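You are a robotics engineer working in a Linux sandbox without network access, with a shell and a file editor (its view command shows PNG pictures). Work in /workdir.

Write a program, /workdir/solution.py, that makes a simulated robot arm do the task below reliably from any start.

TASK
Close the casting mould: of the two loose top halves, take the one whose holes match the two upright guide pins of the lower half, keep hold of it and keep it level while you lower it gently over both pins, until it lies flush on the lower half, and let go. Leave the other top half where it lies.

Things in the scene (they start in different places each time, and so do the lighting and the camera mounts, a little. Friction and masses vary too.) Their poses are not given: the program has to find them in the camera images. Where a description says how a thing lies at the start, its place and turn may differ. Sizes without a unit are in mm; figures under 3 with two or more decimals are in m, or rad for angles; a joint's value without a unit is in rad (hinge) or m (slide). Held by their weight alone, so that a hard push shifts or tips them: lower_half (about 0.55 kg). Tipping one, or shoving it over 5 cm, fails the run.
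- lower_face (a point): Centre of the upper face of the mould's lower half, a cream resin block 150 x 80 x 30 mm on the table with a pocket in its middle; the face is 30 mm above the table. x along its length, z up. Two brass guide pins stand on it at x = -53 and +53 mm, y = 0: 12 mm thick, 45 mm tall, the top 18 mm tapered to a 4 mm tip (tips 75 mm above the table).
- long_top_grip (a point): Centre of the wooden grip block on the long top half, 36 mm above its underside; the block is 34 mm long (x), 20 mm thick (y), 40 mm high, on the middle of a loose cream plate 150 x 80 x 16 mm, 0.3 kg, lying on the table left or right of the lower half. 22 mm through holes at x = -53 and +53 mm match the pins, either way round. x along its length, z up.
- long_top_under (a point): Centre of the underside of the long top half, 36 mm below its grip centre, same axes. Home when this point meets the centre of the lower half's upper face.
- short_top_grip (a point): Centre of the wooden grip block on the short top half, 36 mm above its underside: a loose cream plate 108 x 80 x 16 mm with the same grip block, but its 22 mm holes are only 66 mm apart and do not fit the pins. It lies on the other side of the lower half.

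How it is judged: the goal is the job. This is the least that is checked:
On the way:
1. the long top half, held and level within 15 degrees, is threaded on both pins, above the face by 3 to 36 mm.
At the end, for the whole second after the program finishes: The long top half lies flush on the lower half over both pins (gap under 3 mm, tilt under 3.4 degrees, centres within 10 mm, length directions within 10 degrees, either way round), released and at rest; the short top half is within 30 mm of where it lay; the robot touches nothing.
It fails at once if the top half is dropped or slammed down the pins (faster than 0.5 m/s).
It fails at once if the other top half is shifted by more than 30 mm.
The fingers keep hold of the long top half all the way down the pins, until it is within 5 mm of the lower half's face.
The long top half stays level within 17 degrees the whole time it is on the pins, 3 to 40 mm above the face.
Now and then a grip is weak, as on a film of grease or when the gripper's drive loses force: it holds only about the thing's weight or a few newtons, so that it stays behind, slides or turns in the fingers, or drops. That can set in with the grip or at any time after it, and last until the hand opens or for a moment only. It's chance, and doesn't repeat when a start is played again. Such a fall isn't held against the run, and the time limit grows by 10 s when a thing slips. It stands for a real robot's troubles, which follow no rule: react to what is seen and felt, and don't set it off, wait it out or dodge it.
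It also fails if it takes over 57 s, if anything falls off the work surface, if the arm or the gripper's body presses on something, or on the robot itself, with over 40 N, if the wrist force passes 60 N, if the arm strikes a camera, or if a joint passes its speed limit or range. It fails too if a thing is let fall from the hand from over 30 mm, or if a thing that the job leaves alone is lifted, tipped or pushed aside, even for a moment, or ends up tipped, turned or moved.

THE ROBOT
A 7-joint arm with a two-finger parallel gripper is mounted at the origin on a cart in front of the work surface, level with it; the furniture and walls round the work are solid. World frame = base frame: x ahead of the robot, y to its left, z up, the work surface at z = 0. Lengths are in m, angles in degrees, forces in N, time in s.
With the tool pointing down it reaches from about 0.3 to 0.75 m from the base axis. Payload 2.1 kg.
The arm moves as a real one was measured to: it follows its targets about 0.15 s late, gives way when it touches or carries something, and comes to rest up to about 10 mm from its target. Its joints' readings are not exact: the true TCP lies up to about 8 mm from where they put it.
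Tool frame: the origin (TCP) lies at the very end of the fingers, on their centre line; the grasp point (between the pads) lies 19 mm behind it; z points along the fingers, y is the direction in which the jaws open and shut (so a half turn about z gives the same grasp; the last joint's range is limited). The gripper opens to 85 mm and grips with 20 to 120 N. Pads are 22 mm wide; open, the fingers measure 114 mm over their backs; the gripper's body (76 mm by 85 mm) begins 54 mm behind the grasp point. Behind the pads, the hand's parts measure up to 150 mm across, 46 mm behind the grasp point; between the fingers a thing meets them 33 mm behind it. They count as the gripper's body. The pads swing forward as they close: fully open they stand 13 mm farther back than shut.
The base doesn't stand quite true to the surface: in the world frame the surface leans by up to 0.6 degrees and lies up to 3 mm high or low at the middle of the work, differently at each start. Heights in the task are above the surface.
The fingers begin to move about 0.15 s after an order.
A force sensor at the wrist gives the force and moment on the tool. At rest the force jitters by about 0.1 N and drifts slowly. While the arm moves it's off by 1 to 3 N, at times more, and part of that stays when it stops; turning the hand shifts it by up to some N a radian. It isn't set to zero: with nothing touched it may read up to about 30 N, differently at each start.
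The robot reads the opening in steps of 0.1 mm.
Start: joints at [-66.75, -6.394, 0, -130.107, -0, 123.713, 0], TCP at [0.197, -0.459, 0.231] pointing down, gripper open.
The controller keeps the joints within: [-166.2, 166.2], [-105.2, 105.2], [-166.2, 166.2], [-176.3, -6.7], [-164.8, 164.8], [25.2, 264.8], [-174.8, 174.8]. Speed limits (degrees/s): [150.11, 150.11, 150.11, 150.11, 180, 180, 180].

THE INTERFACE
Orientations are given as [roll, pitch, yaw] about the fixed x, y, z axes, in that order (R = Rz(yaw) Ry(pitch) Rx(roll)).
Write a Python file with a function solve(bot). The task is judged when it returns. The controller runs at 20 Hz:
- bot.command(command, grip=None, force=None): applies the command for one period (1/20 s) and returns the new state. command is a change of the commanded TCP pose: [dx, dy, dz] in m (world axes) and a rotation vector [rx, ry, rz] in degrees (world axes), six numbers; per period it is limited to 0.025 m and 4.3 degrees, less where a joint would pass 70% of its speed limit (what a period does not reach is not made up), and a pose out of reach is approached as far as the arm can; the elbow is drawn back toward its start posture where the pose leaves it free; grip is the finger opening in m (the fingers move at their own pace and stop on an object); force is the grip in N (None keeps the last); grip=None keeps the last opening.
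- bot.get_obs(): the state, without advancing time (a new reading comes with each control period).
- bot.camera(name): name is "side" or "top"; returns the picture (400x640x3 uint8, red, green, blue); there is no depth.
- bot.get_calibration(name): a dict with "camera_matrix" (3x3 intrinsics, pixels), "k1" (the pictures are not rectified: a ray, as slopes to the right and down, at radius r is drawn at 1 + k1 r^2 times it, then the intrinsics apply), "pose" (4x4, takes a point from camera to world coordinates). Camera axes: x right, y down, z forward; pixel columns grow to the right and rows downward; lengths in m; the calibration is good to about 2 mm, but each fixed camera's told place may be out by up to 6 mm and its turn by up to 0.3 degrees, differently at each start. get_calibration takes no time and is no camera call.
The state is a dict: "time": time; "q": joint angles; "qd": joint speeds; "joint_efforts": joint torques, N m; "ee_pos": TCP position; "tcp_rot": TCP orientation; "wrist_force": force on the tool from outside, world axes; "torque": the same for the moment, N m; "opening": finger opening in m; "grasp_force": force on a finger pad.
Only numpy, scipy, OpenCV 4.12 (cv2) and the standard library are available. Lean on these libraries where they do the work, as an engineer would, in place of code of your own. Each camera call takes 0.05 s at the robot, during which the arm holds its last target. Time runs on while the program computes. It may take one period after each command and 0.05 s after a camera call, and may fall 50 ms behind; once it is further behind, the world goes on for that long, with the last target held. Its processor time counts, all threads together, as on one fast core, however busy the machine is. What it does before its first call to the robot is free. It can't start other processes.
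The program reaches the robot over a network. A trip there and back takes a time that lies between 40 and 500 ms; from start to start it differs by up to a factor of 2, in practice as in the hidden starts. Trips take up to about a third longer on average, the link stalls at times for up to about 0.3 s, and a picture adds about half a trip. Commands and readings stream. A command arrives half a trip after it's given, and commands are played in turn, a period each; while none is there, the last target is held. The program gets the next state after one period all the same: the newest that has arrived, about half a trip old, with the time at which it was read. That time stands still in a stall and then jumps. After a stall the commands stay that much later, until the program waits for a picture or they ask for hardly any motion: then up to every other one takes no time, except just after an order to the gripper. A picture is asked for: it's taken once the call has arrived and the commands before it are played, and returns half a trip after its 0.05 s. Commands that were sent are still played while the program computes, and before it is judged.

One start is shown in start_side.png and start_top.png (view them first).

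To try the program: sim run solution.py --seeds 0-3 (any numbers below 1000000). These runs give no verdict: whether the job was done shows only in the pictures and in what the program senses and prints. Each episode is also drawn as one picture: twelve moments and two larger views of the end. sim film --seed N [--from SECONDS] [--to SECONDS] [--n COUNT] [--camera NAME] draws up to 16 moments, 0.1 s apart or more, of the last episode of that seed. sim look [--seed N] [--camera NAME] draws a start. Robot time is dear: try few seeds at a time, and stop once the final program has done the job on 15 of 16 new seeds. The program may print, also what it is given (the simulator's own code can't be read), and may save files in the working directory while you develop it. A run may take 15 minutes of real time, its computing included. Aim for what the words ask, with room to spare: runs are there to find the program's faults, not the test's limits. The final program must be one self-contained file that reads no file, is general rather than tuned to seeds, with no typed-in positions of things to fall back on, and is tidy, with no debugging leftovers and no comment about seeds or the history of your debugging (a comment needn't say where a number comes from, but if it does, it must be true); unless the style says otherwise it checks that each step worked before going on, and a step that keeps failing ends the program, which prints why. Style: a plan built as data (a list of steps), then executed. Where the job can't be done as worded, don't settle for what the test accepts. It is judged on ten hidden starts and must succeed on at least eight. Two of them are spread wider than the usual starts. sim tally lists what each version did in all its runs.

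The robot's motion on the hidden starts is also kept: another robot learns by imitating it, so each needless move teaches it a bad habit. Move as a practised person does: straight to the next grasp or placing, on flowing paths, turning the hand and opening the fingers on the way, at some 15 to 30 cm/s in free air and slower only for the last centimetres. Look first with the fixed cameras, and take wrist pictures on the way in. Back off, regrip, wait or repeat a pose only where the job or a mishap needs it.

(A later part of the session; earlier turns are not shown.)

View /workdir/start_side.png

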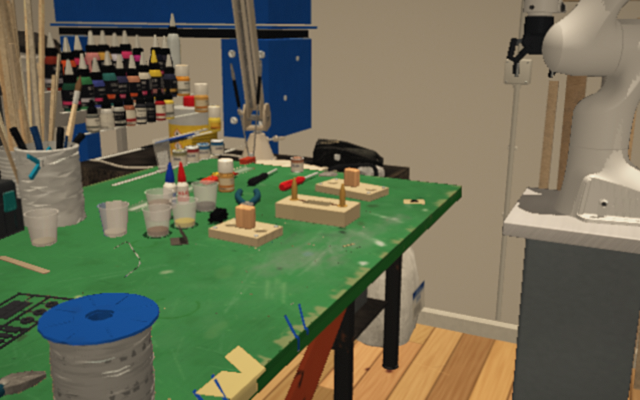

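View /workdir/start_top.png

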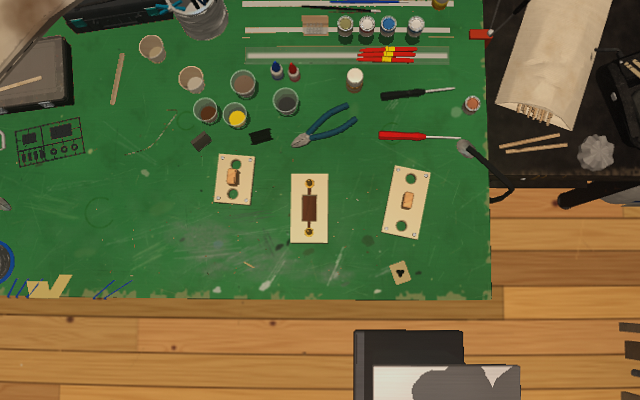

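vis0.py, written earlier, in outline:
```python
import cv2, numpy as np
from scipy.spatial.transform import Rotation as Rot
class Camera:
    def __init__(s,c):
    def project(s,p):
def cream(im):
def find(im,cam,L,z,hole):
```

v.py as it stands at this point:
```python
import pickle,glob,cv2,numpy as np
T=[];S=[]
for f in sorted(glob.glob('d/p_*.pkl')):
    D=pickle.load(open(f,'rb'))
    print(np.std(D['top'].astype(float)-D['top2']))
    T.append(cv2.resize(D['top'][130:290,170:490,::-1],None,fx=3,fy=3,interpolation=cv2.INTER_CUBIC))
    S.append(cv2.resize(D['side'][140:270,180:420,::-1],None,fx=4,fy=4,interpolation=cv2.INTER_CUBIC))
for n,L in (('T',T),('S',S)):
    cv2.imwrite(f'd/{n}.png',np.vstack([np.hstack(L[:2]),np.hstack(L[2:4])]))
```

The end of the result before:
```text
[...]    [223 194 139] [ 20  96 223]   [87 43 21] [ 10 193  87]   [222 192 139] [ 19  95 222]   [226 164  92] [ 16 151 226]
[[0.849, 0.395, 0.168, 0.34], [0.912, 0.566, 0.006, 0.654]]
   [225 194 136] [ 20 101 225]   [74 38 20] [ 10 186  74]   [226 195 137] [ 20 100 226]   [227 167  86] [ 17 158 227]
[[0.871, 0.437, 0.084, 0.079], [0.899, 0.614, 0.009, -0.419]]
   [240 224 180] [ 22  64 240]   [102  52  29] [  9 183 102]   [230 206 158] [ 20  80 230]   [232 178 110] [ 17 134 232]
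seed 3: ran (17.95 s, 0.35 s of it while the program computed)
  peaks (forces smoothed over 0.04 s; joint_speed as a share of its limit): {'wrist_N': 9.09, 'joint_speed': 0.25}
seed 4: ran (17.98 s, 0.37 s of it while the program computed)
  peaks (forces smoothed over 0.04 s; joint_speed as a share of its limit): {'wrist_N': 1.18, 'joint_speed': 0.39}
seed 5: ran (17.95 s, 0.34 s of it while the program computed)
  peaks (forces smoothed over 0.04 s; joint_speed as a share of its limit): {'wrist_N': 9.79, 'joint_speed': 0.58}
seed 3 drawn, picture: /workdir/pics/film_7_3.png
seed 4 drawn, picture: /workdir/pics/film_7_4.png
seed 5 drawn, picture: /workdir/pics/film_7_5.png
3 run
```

```bash
cd /workdir; cat > v.py <<'E'
import pickle,glob,cv2,numpy as np
from vis0 import *
np.set_printoptions(precision=2,suppress=True,linewidth=200)
rows=[]
for k,f in enumerate(sorted(glob.glob('d/q_*.pkl'))):
    D=pickle.load(open(f,'rb')); r=[]; print(f,np.array(D['det'])*1000)
    for s in ('pre','hover'):
      for n in ('top','side'):
        u,v=Camera(D['cal'][n]).project(D[s]['obs']['ee_pos']-[0,0,.03*(s=='hover')]).astype(int)
        r.append(cv2.resize(D[s][n][v-60:v+60,u-60:u+60,::-1],None,fx=4,fy=4,interpolation=cv2.INTER_CUBIC))
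    rows.append(np.hstack(r))
    for i,(t,c,o) in enumerate(D['log']):
        if i%(4 if k==0 else 10)==0 or t=='close' and k==0: print(t,'%.2f'%o['time'],c[:3]*1000,(o['ee_pos']-c[:3])*1000,(o['tcp_rot']-[180,0,c[3]]+180)%360-180,o['wrist_force'],o['torque']*100,'%.1f %.1f'%(o['opening']*1000,o['grasp_force']))
cv2.imwrite('d/T.png',np.vstack(rows))
E
python3 v.py
```

View /workdir/d/T.png

View /workdir/pics/film_7_4.png

```text
d/q_0.3365.pkl [[ 271.6   791.   -135.      0.  ]
 [ 484.35  803.   -195.   -549.78]]
app 0.71 [ 197.27 -459.09  231.26] [-0.04 -0.02  0.01] [-0.    0.02  0.  ] [ 1.71 -8.54 -1.66] [-58.1   -7.24 -24.57] 85.4 0.0
app 0.91 [ 200.33 -457.76  230.6 ] [-3.1  -1.38  0.68] [-0.    0.01 -0.18] [ 1.71 -8.67 -1.79] [-59.68  -6.99 -25.  ] 84.9 0.0
app 1.11 [ 213.37 -452.07  227.77] [-15.35  -6.66   3.47] [-0.01  0.02 -0.83] [ 0.97 -9.05 -1.33] [-59.72  -2.58 -24.79] 70.0 0.0
app 1.31 [ 240.57 -440.21  221.88] [-32.83 -12.86   8.01] [-0.09  0.19 -1.22] [ 0.65 -8.21 -1.77] [-61.77  -2.9  -24.26] 70.0 0.0
app 1.51 [ 283.11 -421.67  212.66] [-51.53 -17.75  12.91] [-0.27  0.69 -1.95] [ 1.15 -9.65 -1.14] [-62.52  -3.65 -21.74] 70.0 0.0
app 1.71 [ 339.7  -396.99  200.4 ] [-68.99 -22.74  16.26] [-0.47  0.82 -2.84] [ 1.09 -9.6  -1.45] [-62.21  -5.06 -20.44] 70.0 0.0
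app 1.91 [ 407.21 -367.56  185.77] [-83.17 -25.79  18.81] [-0.42  0.51 -3.66] [ 1.7  -8.93 -1.56] [-60.21  -4.98 -20.29] 70.0 0.0
app 2.11 [ 481.21 -335.3   169.73] [-91.11 -26.28  22.41] [ 0.31  0.26 -4.41] [ 2.32 -8.83 -1.46] [-60.58  -3.93 -17.99] 70.0 0.0
app 2.31 [ 556.54 -302.46  153.41] [-94.91 -25.    24.19] [ 0.89  0.17 -4.75] [  0.88 -10.3   -1.37] [-61.03  -3.96 -15.47] 70.0 0.0
app 2.51 [ 627.9  -271.34  137.94] [-91.57 -23.75  23.91] [ 1.21 -0.44 -4.59] [ 1.97 -9.16 -1.7 ] [-59.04  -3.6  -12.33] 70.0 0.0
app 2.71 [ 690.44 -244.07  124.39] [-79.95 -20.49  20.67] [ 1.82 -1.45 -4.03] [ 2.23 -8.23 -1.47] [-60.51  -3.13 -10.85] 70.0 0.0
app 2.91 [ 740.3  -222.34  113.59] [-66.73 -13.46  17.5 ] [ 2.13 -1.36 -3.14] [ 2.09 -9.23 -1.82] [-58.8   -4.47  -8.65] 70.0 0.0
app 3.11 [ 775.19 -207.13  106.03] [-51.43  -8.28  13.61] [ 1.96 -1.02 -2.72] [ 1.96 -9.36 -1.07] [-60.73  -5.68  -6.01] 70.0 0.0
app 3.31 [ 794.99 -198.49  101.74] [-53.43   7.53 -16.27] [ 0.31  3.02 -1.83] [ 1.63 -9.01  2.18] [-60.68 -25.42  -3.32] 70.0 0.0
app 3.51 [ 802.3  -195.31  100.15] [-61.05  14.25 -70.23] [-2.    6.61 -1.  ] [ -0.47  -6.63 -11.66] [-40.76 -10.61   0.84] 70.0 0.0
down 3.68 [ 803.   -195.     99.92] [-21.44  -8.26  -2.34] [-0.27 -0.69 -1.43] [ 2.91 -9.23  2.98] [-75.39 -21.71  -4.14] 70.0 0.0
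down 3.91 [ 803.   -195.     92.96] [-22.48  -2.97  14.27] [ 0.12 -0.04 -1.4 ] [ 1.51 -8.82 -2.6 ] [-59.24  -8.82  -2.62] 70.0 0.0
down 4.11 [ 803.   -195.     72.33] [-25.54  -1.46  22.88] [-0.63  0.58 -1.21] [ 1.3  -8.74 -1.75] [-57.81  -9.18  -2.29] 70.0 0.0
down 4.31 [ 803.   -195.     47.99] [-24.77  -1.36  39.97] [-0.59  0.48 -1.16] [ 1.02 -8.97 -0.19] [-60.56  -9.92  -2.67] 70.0 0.0
down 4.51 [ 803.   -195.     33.81] [-26.16  -1.26  27.62] [-0.69  0.75 -1.14] [ 0.86 -8.55 -1.76] [-59.41 -10.33  -2.24] 70.0 0.0
fix 4.71 [ 803. -195.   32.] [-26.92  -1.57   6.82] [-0.7   0.82 -1.15] [ 1.33 -8.65 -2.3 ] [-58.27 -10.35  -2.13] 70.0 0.0
fix 4.91 [ 803. -195.   32.] [-26.67  -1.75   0.64] [-0.66  0.74 -1.17] [ 1.21 -8.8  -2.02] [-59.03  -9.34  -2.53] 70.0 0.0
fix 5.11 [ 803. -195.   32.] [-26.22  -1.67   0.77] [-0.61  0.67 -1.17] [ 1.36 -8.87 -1.52] [-59.26  -8.17  -2.01] 70.0 0.0
fix 5.31 [ 816.1  -194.17   29.62] [-39.3   -2.49   3.13] [-0.61  0.67 -1.17] [ 1.45 -8.98 -1.62] [-58.12 -10.3   -2.28] 70.0 0.0
fix 5.51 [ 829.21 -193.34   27.25] [-50.37  -3.69   6.75] [-0.47  0.34 -1.2 ] [ 1.08 -9.16 -1.23] [-63.71  -8.64  -2.42] 70.0 0.0
fix 5.71 [ 829.21 -193.34   27.25] [-44.48   1.39   3.26] [-0.07 -0.35 -0.95] [ 1.48 -8.79 -1.39] [-57.87  -8.5   -2.94] 70.0 0.0
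fix 5.91 [ 829.21 -193.34   27.25] [-42.47   2.81   0.86] [-0.19 -0.7  -0.81] [ 1.12 -8.8  -1.53] [-58.29  -6.29  -2.66] 70.0 0.0
close 6.39 [ 829.21 -193.34   27.25] [-41.49   1.58   2.24] [-0.13 -0.93 -0.91] [ 1.38 -8.92 -1.76] [-59.06  -6.93  -3.12] 70.0 0.0
close 6.44 [ 829.21 -193.34   27.25] [-41.5   1.6   2.2] [-0.13 -0.92 -0.91] [ 1.48 -8.95 -1.83] [-58.71  -5.74  -2.94] 70.0 0.0
close 6.49 [ 829.21 -193.34   27.25] [-41.48   1.58   2.21] [-0.13 -0.93 -0.91] [ 1.39 -8.94 -1.78] [-57.67  -6.35  -3.04] 70.0 0.0
close 6.54 [ 829.21 -193.34   27.25] [-41.46   1.55   2.26] [-0.13 -0.93 -0.91] [ 1.46 -8.89 -1.8 ] [-58.47  -6.94  -3.34] 70.0 0.0
close 6.59 [ 829.21 -193.34   27.25] [-41.42   1.61   2.3 ] [-0.12 -0.94 -0.9 ] [ 1.4  -8.85 -1.8 ] [-59.1   -6.66  -4.48] 68.6 0.0
close 6.64 [ 829.21 -193.34   27.25] [-41.39   1.65   2.33] [-0.12 -0.94 -0.9 ] [ 1.39 -8.9  -1.78] [-57.87  -6.22  -3.85] 61.8 0.0
close 6.69 [ 829.21 -193.34   27.25] [-41.37   1.6    2.36] [-0.12 -0.94 -0.9 ] [ 1.43 -8.95 -1.86] [-58.93  -7.03  -4.06] 54.5 0.0
close 6.74 [ 829.21 -193.34   27.25] [-41.38   1.55   2.37] [-0.12 -0.95 -0.91] [ 1.36 -8.97 -1.81] [-58.4   -7.43  -3.34] 46.9 0.0
close 6.79 [ 829.21 -193.34   27.25] [-41.4    1.61   2.3 ] [-0.12 -0.94 -0.91] [ 1.41 -8.96 -1.92] [-59.72  -6.04  -3.66] 39.4 0.0
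close 6.84 [ 829.21 -193.34   27.25] [-41.37   1.6    2.36] [-0.12 -0.94 -0.9 ] [ 1.47 -9.1  -1.88] [-58.64  -6.28  -3.06] 31.8 0.0
close 6.89 [ 829.21 -193.34   27.25] [-41.41   1.58   2.3 ] [-0.12 -0.94 -0.91] [ 1.39 -8.9  -1.84] [-59.78  -5.85  -3.49] 24.2 0.0
close 6.94 [ 829.21 -193.34   27.25] [-41.41   1.61   2.31] [-0.12 -0.94 -0.91] [ 1.4  -8.95 -1.84] [-59.63  -5.86  -4.25] 16.8 0.0
close 6.99 [ 829.21 -193.34   27.25] [-41.42   1.59   2.27] [-0.12 -0.94 -0.9 ] [ 1.45 -8.91 -1.83] [-58.69  -6.52  -1.81] 9.2 0.0
close 7.04 [ 829.21 -193.34   27.25] [-41.42   1.58   2.27] [-0.12 -0.94 -0.91] [ 1.39 -8.89 -1.78] [-58.16  -6.57  -3.77] 1.7 0.0
close 7.09 [ 829.21 -193.34   27.25] [-41.41   1.61   2.26] [-0.12 -0.94 -0.91] [ 1.37 -8.92 -1.72] [-59.07  -7.01  -3.43] 0.0 0.0
close 7.14 [ 829.21 -193.34   27.25] [-41.41   1.58   2.31] [-0.12 -0.94 -0.9 ] [ 1.36 -8.94 -1.8 ] [-59.37  -5.58  -3.03] 0.0 0.0
close 7.19 [ 829.21 -193.34   27.25] [-41.42   1.56   2.29] [-0.12 -0.94 -0.91] [ 1.48 -8.92 -1.67] [-59.31  -6.64  -4.35] 0.0 0.0
close 7.24 [ 829.21 -193.34   27.25] [-41.4    1.58   2.32] [-0.12 -0.94 -0.91] [ 1.35 -8.86 -1.77] [-59.16  -5.63  -3.61] 0.0 0.0
close 7.29 [ 829.21 -193.34   27.25] [-41.41   1.55   2.33] [-0.12 -0.94 -0.91] [ 1.43 -8.92 -1.71] [-59.73  -6.07  -3.15] 0.0 0.0
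close 7.34 [ 829.21 -193.34   27.25] [-41.4    1.57   2.31] [-0.12 -0.94 -0.9 ] [ 1.33 -8.9  -1.78] [-59.37  -6.19  -2.69] 0.0 0.0
close 7.39 [ 829.21 -193.34   27.25] [-41.38   1.59   2.35] [-0.12 -0.94 -0.9 ] [ 1.41 -8.95 -1.89] [-59.4   -7.    -3.72] 0.0 0.0
close 7.44 [ 829.21 -193.34   27.25] [-41.41   1.59   2.29] [-0.12 -0.94 -0.91] [ 1.37 -8.97 -1.72] [-59.32  -6.59  -2.45] 0.0 0.0
close 7.49 [ 829.21 -193.34   27.25] [-41.39   1.6    2.33] [-0.12 -0.94 -0.9 ] [ 1.48 -8.9  -1.82] [-59.95  -5.76  -3.38] 0.0 0.0
close 7.54 [ 829.21 -193.34   27.25] [-41.41   1.6    2.29] [-0.12 -0.94 -0.91] [ 1.36 -8.92 -1.76] [-58.52  -6.35  -2.84] 0.0 0.0
lift 8.06 [ 829.21 -193.34   29.91] [-41.41   1.57  -0.35] [-0.12 -0.94 -0.9 ] [ 1.39 -8.84 -1.7 ] [-57.89  -6.13  -4.54] 0.0 0.0
lift 8.26 [ 829.21 -193.34   50.76] [-41.27   1.63 -21.02] [-0.11 -0.96 -0.91] [ 1.43 -8.7  -2.1 ] [-57.98  -4.06  -3.01] 0.0 0.0
lift 8.46 [ 829.21 -193.34   86.56] [-36.57   0.69 -45.68] [ 0.19 -1.83 -0.9 ] [ 1.6  -8.48 -3.49] [-56.44  -1.57  -3.68] 0.0 0.0
lift 8.66 [ 829.21 -193.34  116.89] [-32.85  -0.34 -38.16] [ 0.42 -2.6  -0.94] [ 1.89 -8.82 -1.78] [-57.9   -0.42  -3.23] 0.0 0.0
lift 8.86 [ 829.21 -193.34  127.13] [-34.97   0.07 -11.69] [ 0.44 -2.56 -1.  ] [ 1.42 -8.85 -0.73] [-59.71  -0.45  -4.48] 0.0 0.0
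lifted 9.06 [ 829.21 -193.34  127.25] [-36.99   0.78   0.08] [ 0.38 -2.36 -0.99] [ 1.23 -8.89 -1.14] [-58.67  -1.44  -4.47] 0.0 0.0
lifted 9.26 [ 829.21 -193.34  127.25] [-37.69   0.98  -0.23] [ 0.33 -2.21 -0.99] [ 1.42 -8.94 -1.63] [-57.83  -2.59  -4.63] 0.0 0.0
carry 9.82 [ 829.2  -193.33  127.25] [-37.67   1.09  -0.23] [ 0.38 -2.19 -1.05] [ 1.35 -8.88 -1.65] [-57.12  -3.2   -4.84] 0.0 0.0
carry 10.03 [ 828.38 -192.09  127.2 ] [-36.9   -0.14  -0.25] [ 0.38 -2.18 -1.72] [ 1.31 -8.91 -1.48] [-57.99  -3.26  -5.61] 0.0 0.0
carry 10.22 [ 825.25 -187.3   127.01] [-35.83  -3.48  -2.61] [ 0.2  -1.7  -4.02] [ 1.43 -9.13 -2.18] [-58.02  -2.1   -3.92] 0.0 0.0
carry 10.43 [ 819.55 -178.6   126.68] [-29.84  -8.77  -2.24] [ 0.17 -1.76 -6.9 ] [ 1.45 -8.78 -1.73] [-59.27  -5.5   -2.07] 0.0 0.0
carry 10.62 [ 812.09 -167.2   126.24] [-24.75 -13.68  -1.26] [ 0.04 -1.69 -9.28] [ 1.67 -9.04 -2.02] [-59.55  -4.16  -1.49] 0.0 0.0
carry 10.82 [ 804.24 -155.22  125.78] [-22.92 -14.24  -1.4 ] [  0.26  -1.25 -10.34] [ 1.82 -8.88 -1.99] [-59.74  -5.66   3.01] 0.0 0.0
carry 11.03 [ 797.51 -144.95  125.38] [-24.44 -10.48  -1.47] [ 0.79 -0.8  -9.71] [ 1.2  -8.76 -0.55] [-62.9   -5.05   7.98] 0.0 0.0
carry 11.22 [ 793.05 -138.14  125.12] [-28.74  -4.87  -1.52] [ 1.19 -0.53 -7.57] [  1.6  -10.02  -2.15] [-63.61  -6.08  12.55] 0.0 0.0
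carry 11.43 [ 791.19 -135.3   125.01] [-34.09   0.64  -1.59] [ 1.31 -0.44 -4.69] [ 0.75 -9.28 -1.3 ] [-62.68  -6.05  15.4 ] 0.0 0.0
fix2 11.62 [ 791. -135.  125.] [-38.34   4.03  -1.6 ] [ 1.32 -0.42 -2.44] [ 1.48 -9.33 -1.34] [-62.88  -5.44  16.6 ] 0.0 0.0
fix2 11.82 [ 791. -135.  125.] [-40.     4.76  -1.66] [ 1.3  -0.45 -1.66] [ 1.05 -9.6  -1.56] [-66.16  -4.88  18.82] 0.0 0.0
fix2 12.03 [ 791. -135.  125.] [-40.23   4.93  -1.81] [ 1.29 -0.48 -1.47] [ 1.22 -9.49 -1.58] [-65.44  -5.92  17.55] 0.0 0.0
fix2 12.22 [ 811.12 -137.48  124.42] [-60.31   7.65  -1.28] [ 1.29 -0.49 -1.39] [ 1.42 -9.49 -1.61] [-65.42  -6.23  18.38] 0.0 0.0
fix2 12.43 [ 831.25 -139.96  123.85] [-75.48   9.9    2.53] [ 1.21 -1.1  -1.34] [ 0.04 -9.38 -2.09] [-63.79   6.31  18.19] 0.0 0.0
fix2 12.62 [ 831.25 -139.96  123.85] [-53.99   6.91   7.25] [ 1.09 -2.14 -1.37] [ 1.74 -9.8  -0.98] [-66.35  -7.36  16.92] 0.0 0.0
fix2 12.82 [ 831.25 -139.96  123.85] [-47.9    5.81  -1.44] [ 1.01 -1.95 -1.33] [ 1.31 -9.43 -2.29] [-64.59  -0.7   17.59] 0.0 0.0
lower 13.39 [ 831.25 -139.96  119.05] [-46.8    5.12   6.62] [ 0.8  -1.88 -1.27] [ 1.11 -9.59 -1.85] [-65.42  -2.69  17.13] 0.0 0.0
lower 13.59 [ 831.25 -139.96  112.65] [-47.47   5.1   10.49] [ 0.78 -1.69 -1.26] [ 0.96 -9.14 -1.24] [-65.29  -3.33  16.22] 0.0 0.0
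lower 13.79 [ 831.25 -139.96  106.25] [-49.51   5.15   9.38] [ 0.77 -1.14 -1.24] [ 1.16 -9.59 -1.67] [-63.71  -4.57  16.81] 0.0 0.0
lower 13.99 [ 831.25 -139.96   99.85] [-51.21   5.19   9.74] [ 0.73 -0.7  -1.21] [ 1.28 -9.57 -1.39] [-63.93  -4.03  17.39] 0.0 0.0
lower 14.19 [ 831.25 -139.96   93.45] [-52.89   5.18  10.4 ] [ 0.71 -0.27 -1.2 ] [ 1.2  -8.98 -1.43] [-62.7   -6.23  19.08] 0.0 0.0
lower 14.39 [ 831.25 -139.96   87.05] [-53.31   5.06  10.55] [ 0.66 -0.1  -1.18] [ 1.46 -9.64 -1.68] [-61.6   -6.97  18.59] 0.0 0.0
lower 14.59 [ 831.25 -139.96   80.65] [-52.93   4.85  10.48] [ 0.6  -0.09 -1.16] [ 1.36 -9.49 -1.65] [-61.84  -6.74  18.16] 0.0 0.0
lower 14.79 [ 831.25 -139.96   74.25] [-52.55   4.64  10.62] [ 0.54 -0.1  -1.14] [ 1.16 -9.76 -1.67] [-62.14  -6.15  18.39] 0.0 0.0
lower 14.99 [ 831.25 -139.96   67.85] [-52.29   4.42  10.73] [ 0.49 -0.11 -1.13] [ 1.44 -9.11 -1.46] [-61.87  -6.32  18.81] 0.0 0.0
lower 15.19 [ 831.25 -139.96   61.45] [-52.23   4.3   10.72] [ 0.45 -0.1  -1.12] [ 0.62 -9.33 -1.44] [-62.12  -5.79  18.65] 0.0 0.0
lower 15.39 [ 831.25 -139.96   55.05] [-52.27   4.23  10.72] [ 0.41 -0.08 -1.1 ] [ 1.28 -9.44 -2.01] [-62.34  -7.22  19.43] 0.0 0.0
lower 15.59 [ 831.25 -139.96   48.65] [-52.33   4.09  10.78] [ 0.38 -0.07 -1.09] [ 0.99 -9.47 -1.83] [-62.92  -6.22  18.49] 0.0 0.0
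seat 15.79 [ 831.25 -139.96   43.85] [-52.36   4.02   9.23] [ 0.35 -0.06 -1.09] [ 1.24 -9.58 -1.79] [-61.27  -6.21  19.06] 0.0 0.0
seat 15.99 [ 831.25 -139.96   43.85] [-52.4    3.98   3.28] [ 0.33 -0.06 -1.07] [ 1.07 -9.63 -1.95] [-61.93  -6.54  18.8 ] 0.0 0.0
seat 16.19 [ 831.25 -139.96   43.85] [-52.02   3.91   2.45] [ 0.32 -0.14 -1.08] [ 1.14 -9.54 -1.79] [-63.49  -6.83  18.56] 0.0 0.0
d/q_0.3475.pkl [[ 871.25  437.     84.     78.54]
 [ 899.25  614.      9.   -418.88]]
app 0.71 [ 197.29 -459.07  231.25] [-0.03 -0.02 -0.01] [ 0.    0.02 -0.  ] [ 3.48 -0.05  0.25] [-0.36 -5.98  2.78] 85.4 0.0
app 1.21 [ 216.41 -437.6   225.23] [-16.   -18.25   4.19] [-0.03  0.25 -1.48] [ 2.87 -0.57  0.12] [-3.35 -0.98  2.01] 70.0 0.0
app 1.71 [ 295.27 -349.01  200.39] [-43.05 -50.39  10.36] [-0.52  2.16 -3.6 ] [ 3.98 -0.63  1.19] [-7.83 -5.87  2.3 ] 70.0 0.0
app 2.21 [ 418.65 -210.43  161.53] [-60.79 -63.44  18.79] [-0.73  1.55 -5.31] [ 3.35 -0.32  0.04] [-0.69 -7.44  2.14] 70.0 0.0
app 2.71 [536.56 -77.98 124.39] [-61.33 -49.49  22.09] [ 0.32  0.22 -5.08] [ 3.77  0.05 -0.57] [ 3.15 -4.92  3.  ] 70.0 0.0
app 3.21 [602.91  -3.46 103.49] [-31.1  -19.33  11.2 ] [ 1.12 -0.01 -2.17] [ 3.1  -0.09  0.  ] [ 4.49 -5.76  0.32] 70.0 0.0
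down 3.71 [614.     9.    99.92] [-2.79  2.4   0.74] [ 1.41 -0.46  0.09] [3.29 0.33 0.08] [ 1.75 -2.23  1.56] 70.0 0.0
down 4.21 [614.     9.    59.67] [-4.52 -1.26 31.08] [-0.03 -0.08  0.19] [4.31 0.26 0.88] [ 3.31 -4.29  1.18] 70.0 0.0
fix 4.71 [614.   9.  32.] [-9.23 -1.05  2.6 ] [-0.43  1.15  0.13] [ 3.35  0.22 -0.54] [ 2.77 -4.95  1.08] 70.0 0.0
fix 5.21 [614.21   9.08  31.84] [-6.23 -2.32  0.54] [-0.86  0.68 -0.06] [ 2.96 -0.03 -0.03] [ 4.07 -4.7   2.09] 70.0 0.0
fix 5.71 [619.95  11.2   27.48] [-8.17 -2.07  3.41] [-0.9   0.56 -0.33] [3.04 0.43 0.53] [ 4.93 -5.85  1.48] 70.0 0.0
close 6.58 [619.95  11.2   27.48] [-7.03 -2.4   1.96] [-0.93  0.63 -0.35] [3.12 0.13 0.2 ] [ 2.98 -4.63  2.71] 68.6 0.0
close 7.08 [619.95  11.2   27.48] [-5.43 -1.56  2.64] [-0.71  0.58 -0.36] [ 2.19 -0.19  3.03] [22.45 17.57  3.21] 19.2 59.5
lift 7.97 [619.95  11.2   27.59] [-5.09 -1.54  2.48] [-0.68  0.6  -0.3 ] [ 1.27 -0.05  4.39] [25.92 39.69  4.6 ] 19.2 59.8
lift 8.47 [619.95  11.2   86.79] [  0.72  -1.72 -50.6 ] [-0.39 -0.07 -0.34] [ 3.16 -0.1  -4.19] [ 3.99 -0.96  1.9 ] 19.2 58.8
lifted 8.97 [619.95  11.2  127.48] [ 5.01 -2.32 -7.79] [-0.21 -1.06 -0.39] [ 4.08 -0.29 -1.78] [4.53 0.58 1.42] 19.2 58.8
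carry 9.83 [619.91  11.22 127.47] [ 2.52 -2.63 -4.73] [-0.42 -0.73 -0.39] [ 3.14 -0.   -3.04] [ 4.61 -1.76  0.53] 19.2 58.8
carry 10.33 [588.76  23.62 127.05] [ 29.02 -11.9   -7.95] [-0.62 -0.25 -4.18] [ 3.5  -0.75 -2.93] [  0.9  -13.01   1.81] 19.2 58.8
carry 10.83 [500.41  58.77 125.86] [ 48.39 -19.13  -8.41] [-1.51  2.21 -8.23] [ 2.51  0.94 -3.15] [  7.76 -12.96   1.29] 19.2 58.8
carry 11.33 [440.94  82.43 125.05] [20.03 -9.6  -8.05] [-1.12  2.46 -4.38] [ 2.08  0.31 -2.83] [ 9.21 -4.37  0.78] 19.2 58.8
fix2 11.83 [437.  84. 125.] [-1.63 -3.81 -6.16] [-1.02  1.78 -0.52] [ 2.99 -0.1  -3.15] [ 5.19 -7.73 -0.52] 19.2 58.7
fix2 12.33 [438.39  87.32 128.01] [-2.8  -6.65 -9.08] [-0.99  1.72 -0.4 ] [ 3.1  -0.2  -3.06] [ 4.78 -6.28  0.51] 19.2 58.7
fix2 12.83 [438.45  87.45 128.12] [-2.26 -3.71 -7.08] [-0.94  1.43 -0.03] [ 2.91 -0.22 -3.06] [ 4.58 -5.71  0.4 ] 19.2 58.7
lower 13.69 [438.45  87.45 113.72] [-3.76 -3.93  5.63] [-0.89  1.46 -0.04] [ 2.82 -0.11 -2.84] [ 4.34 -7.16 -0.15] 19.2 58.7
lower 14.19 [438.45  87.45  97.72] [-5.65 -3.7   6.92] [-0.7   1.37 -0.03] [ 3.   -0.07 -3.03] [ 4.88 -7.26 -0.66] 19.2 58.7
lower 14.69 [438.45  87.45  81.72] [-3.9  -2.45  7.95] [-0.5   1.14  0.01] [ 3.74  0.63 -2.52] [ 24.13 -32.49  -2.69] 19.2 58.8
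lower 15.19 [438.45  87.45  65.72] [-3.77 -1.96  7.78] [-0.34  1.14 -0.  ] [ 4.07  0.65 -2.41] [ 21.3  -30.97  -2.15] 19.2 58.8
lower 15.69 [438.45  87.45  49.72] [-3.73 -1.5   8.  ] [-0.22  1.15 -0.01] [ 3.16  0.77 -0.63] [23.19 -6.72 -3.16] 19.2 59.2
seat 16.19 [438.45  87.45  48.12] [-2.51 -1.3   8.87] [-0.2   0.83 -0.01] [0.59 0.08 8.89] [-33.43  44.51  -9.17] 19.2 60.5
d/q_0.3698.pkl [[ 323.87  725.   -318.   -392.7 ]
 [ 375.57  767.   -171.   -392.7 ]]
app 0.72 [ 197.29 -459.03  231.2 ] [-0.04 -0.07  0.05] [0.   0.02 0.  ] [-8.52 -0.61 -2.65] [-3.27 22.81  6.17] 85.4 0.0
app 1.22 [ 223.42 -445.82  225.18] [-21.96 -10.79   5.43] [-0.04  0.1  -1.47] [-8.89 -1.24 -2.53] [-6.22 27.2   5.81] 70.0 0.0
app 1.72 [ 331.25 -391.31  200.35] [-62.77 -25.54  16.57] [-0.5   0.98 -3.8 ] [-9.23 -1.92 -2.65] [-8.23 24.07  5.2 ] 70.0 0.0
app 2.23 [ 499.92 -306.03  161.51] [-82.4  -27.08  21.99] [ 0.53  0.26 -5.75] [-8.74 -1.27 -1.72] [-2.37 22.56  4.38] 70.0 0.0
app 2.72 [ 661.13 -224.52  124.38] [-73.45 -22.93  20.44] [ 1.43 -1.18 -5.24] [-8.05 -1.   -2.6 ] [-3.53 23.42  1.57] 70.0 0.0
app 3.22 [ 751.84 -178.67  103.49] [-37.32  -6.06   9.94] [ 1.67 -1.2  -3.35] [-6.81 -0.38 -2.25] [-2.48 22.2   0.69] 70.0 0.0
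down 3.72 [ 767.   -171.     99.92] [-5.21  0.79  0.28] [ 0.28 -0.68 -0.9 ] [-7.29 -0.88 -2.27] [-0.13 22.12 -0.52] 70.0 0.0
down 4.22 [ 767.   -171.     59.67] [-4.68 -1.47 30.78] [-0.52 -0.04 -0.54] [-7.34 -1.24 -3.06] [ 1.03 22.5  -1.21] 70.0 0.0
fix 4.72 [ 767. -171.   32.] [-10.41  -0.11  16.09] [-0.75  1.4  -0.55] [-7.31 -1.27 -3.61] [-0.79 18.07 -0.72] 70.0 0.0
fix 5.22 [ 767.27 -170.98   31.81] [-7.84 -0.47  1.59] [-0.61  0.96 -0.55] [-7.66 -1.02 -2.63] [ 0.01 19.22 -1.35] 70.0 0.0
fix 5.72 [ 774.7  -170.52   26.73] [-12.77  -0.87   6.13] [-0.54  0.73 -0.58] [-7.86 -1.41 -1.69] [-1.28 21.4  -0.77] 70.0 0.0
close 6.73 [ 774.7  -170.52   26.73] [-2.64 -1.7   0.99] [-0.36 -0.3  -0.57] [-7.75 -1.02 -2.65] [-0.52 22.51  0.16] 68.6 0.0
close 7.24 [ 774.7  -170.52   26.73] [-2.67 -1.66  0.93] [-0.35 -0.28 -0.57] [-7.75 -1.15 -2.5 ] [ 0.73 22.87 -0.02] 0.0 0.0
lift 8.07 [ 774.7  -170.52   26.84] [-2.65 -1.65  0.77] [-0.36 -0.28 -0.57] [-7.74 -1.17 -2.59] [-0.76 21.81 -0.87] 0.0 0.0
lift 8.57 [ 774.7  -170.52   86.04] [  3.49  -2.93 -44.96] [-0.19 -1.06 -0.58] [-8.49 -1.12 -4.22] [ 1.04 24.63 -0.58] 0.0 0.0
lifted 9.07 [ 774.7  -170.52  126.73] [ 4.02 -2.94 -2.93] [-0.18 -1.09 -0.62] [-7.86 -0.89 -1.28] [ 0.1  26.14 -0.6 ] 0.0 0.0
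carry 9.91 [ 774.69 -170.55  126.73] [ 2.22 -2.65 -1.11] [-0.3  -0.73 -0.6 ] [-7.75 -1.17 -2.61] [-0.72 23.5  -0.06] 0.0 0.0
carry 10.41 [ 766.23 -195.67  126.43] [ 9.27 16.3  -0.89] [-0.76 -0.81 -0.57] [-8.   -0.34 -3.07] [ 4.61 23.46 -0.63] 0.0 0.0
carry 10.91 [ 742.23 -266.88  125.6 ] [14.4  27.61 -3.51] [-1.37 -0.36 -0.76] [-8.1  -1.12 -2.72] [ 2.85 22.11 -1.48] 0.0 0.0
carry 11.41 [ 726.07 -314.83  125.04] [ 5.35  8.79 -2.76] [-1.18 -0.15 -0.75] [-7.93 -0.95 -3.03] [-1.24 23.84 -0.86] 0.0 0.0
fix2 11.91 [ 725. -318.  125.] [ 0.18 -2.54 -2.71] [-1.09 -0.12 -0.57] [-7.66 -0.88 -2.54] [ 2.46 21.98 -1.57] 0.0 0.0
fix2 12.42 [ 724.87 -315.51  124.74] [ 0.31 -5.05 -2.44] [-1.09 -0.12 -0.56] [-7.67 -1.03 -2.6 ] [ 0.2  20.72 -1.33] 0.0 0.0
fix2 12.91 [ 724.86 -315.42  124.73] [ 0.45 -4.81 -2.45] [-1.07 -0.12 -0.55] [-7.65 -0.99 -2.57] [ 1.16 22.64  0.72] 0.0 0.0
lower 13.75 [ 724.86 -315.42  110.33] [-2.49 -3.55  6.98] [-1.06  0.47 -0.55] [-7.87 -1.5  -2.55] [ 0.87 21.11 -0.37] 0.0 0.0
lower 14.25 [ 724.86 -315.42   94.33] [-6.77 -1.68  9.04] [-1.05  1.19 -0.53] [-7.61 -1.24 -2.67] [ 0.56 18.96 -0.58] 0.0 0.0
lower 14.75 [ 724.86 -315.42   78.33] [-7.24 -1.44  9.01] [-1.05  1.23 -0.5 ] [-7.66 -1.2  -2.57] [-0.33 19.18 -0.06] 0.0 0.0
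lower 15.25 [ 724.86 -315.42   62.33] [-7.29 -1.33  9.12] [-1.04  1.24 -0.48] [-7.56 -1.35 -2.26] [ 0.26 18.25 -0.2 ] 0.0 0.0
lower 15.75 [ 724.86 -315.42   46.33] [-7.34 -1.23  9.21] [-1.03  1.26 -0.45] [-8.14 -1.2  -2.51] [ 0.27 18.56 -0.32] 0.0 0.0
seat 16.25 [ 724.86 -315.42   44.73] [-7.01 -1.33  1.11] [-1.02  1.18 -0.44] [-8.04 -1.11 -2.59] [ 0.08 20.15 -0.78] 0.0 0.0
Traceback (most recent call last):
  File "/workdir/v.py", line 14, in <module>
    cv2.imwrite('d/T.png',np.vstack(rows))
                          ~~~~~~~~~^^^^^^
ValueError: all the input array dimensions except for the concatenation axis must match exactly, but along dimension 1, the array at index 0 has size 1920 and the array at index 2 has size 1900
```

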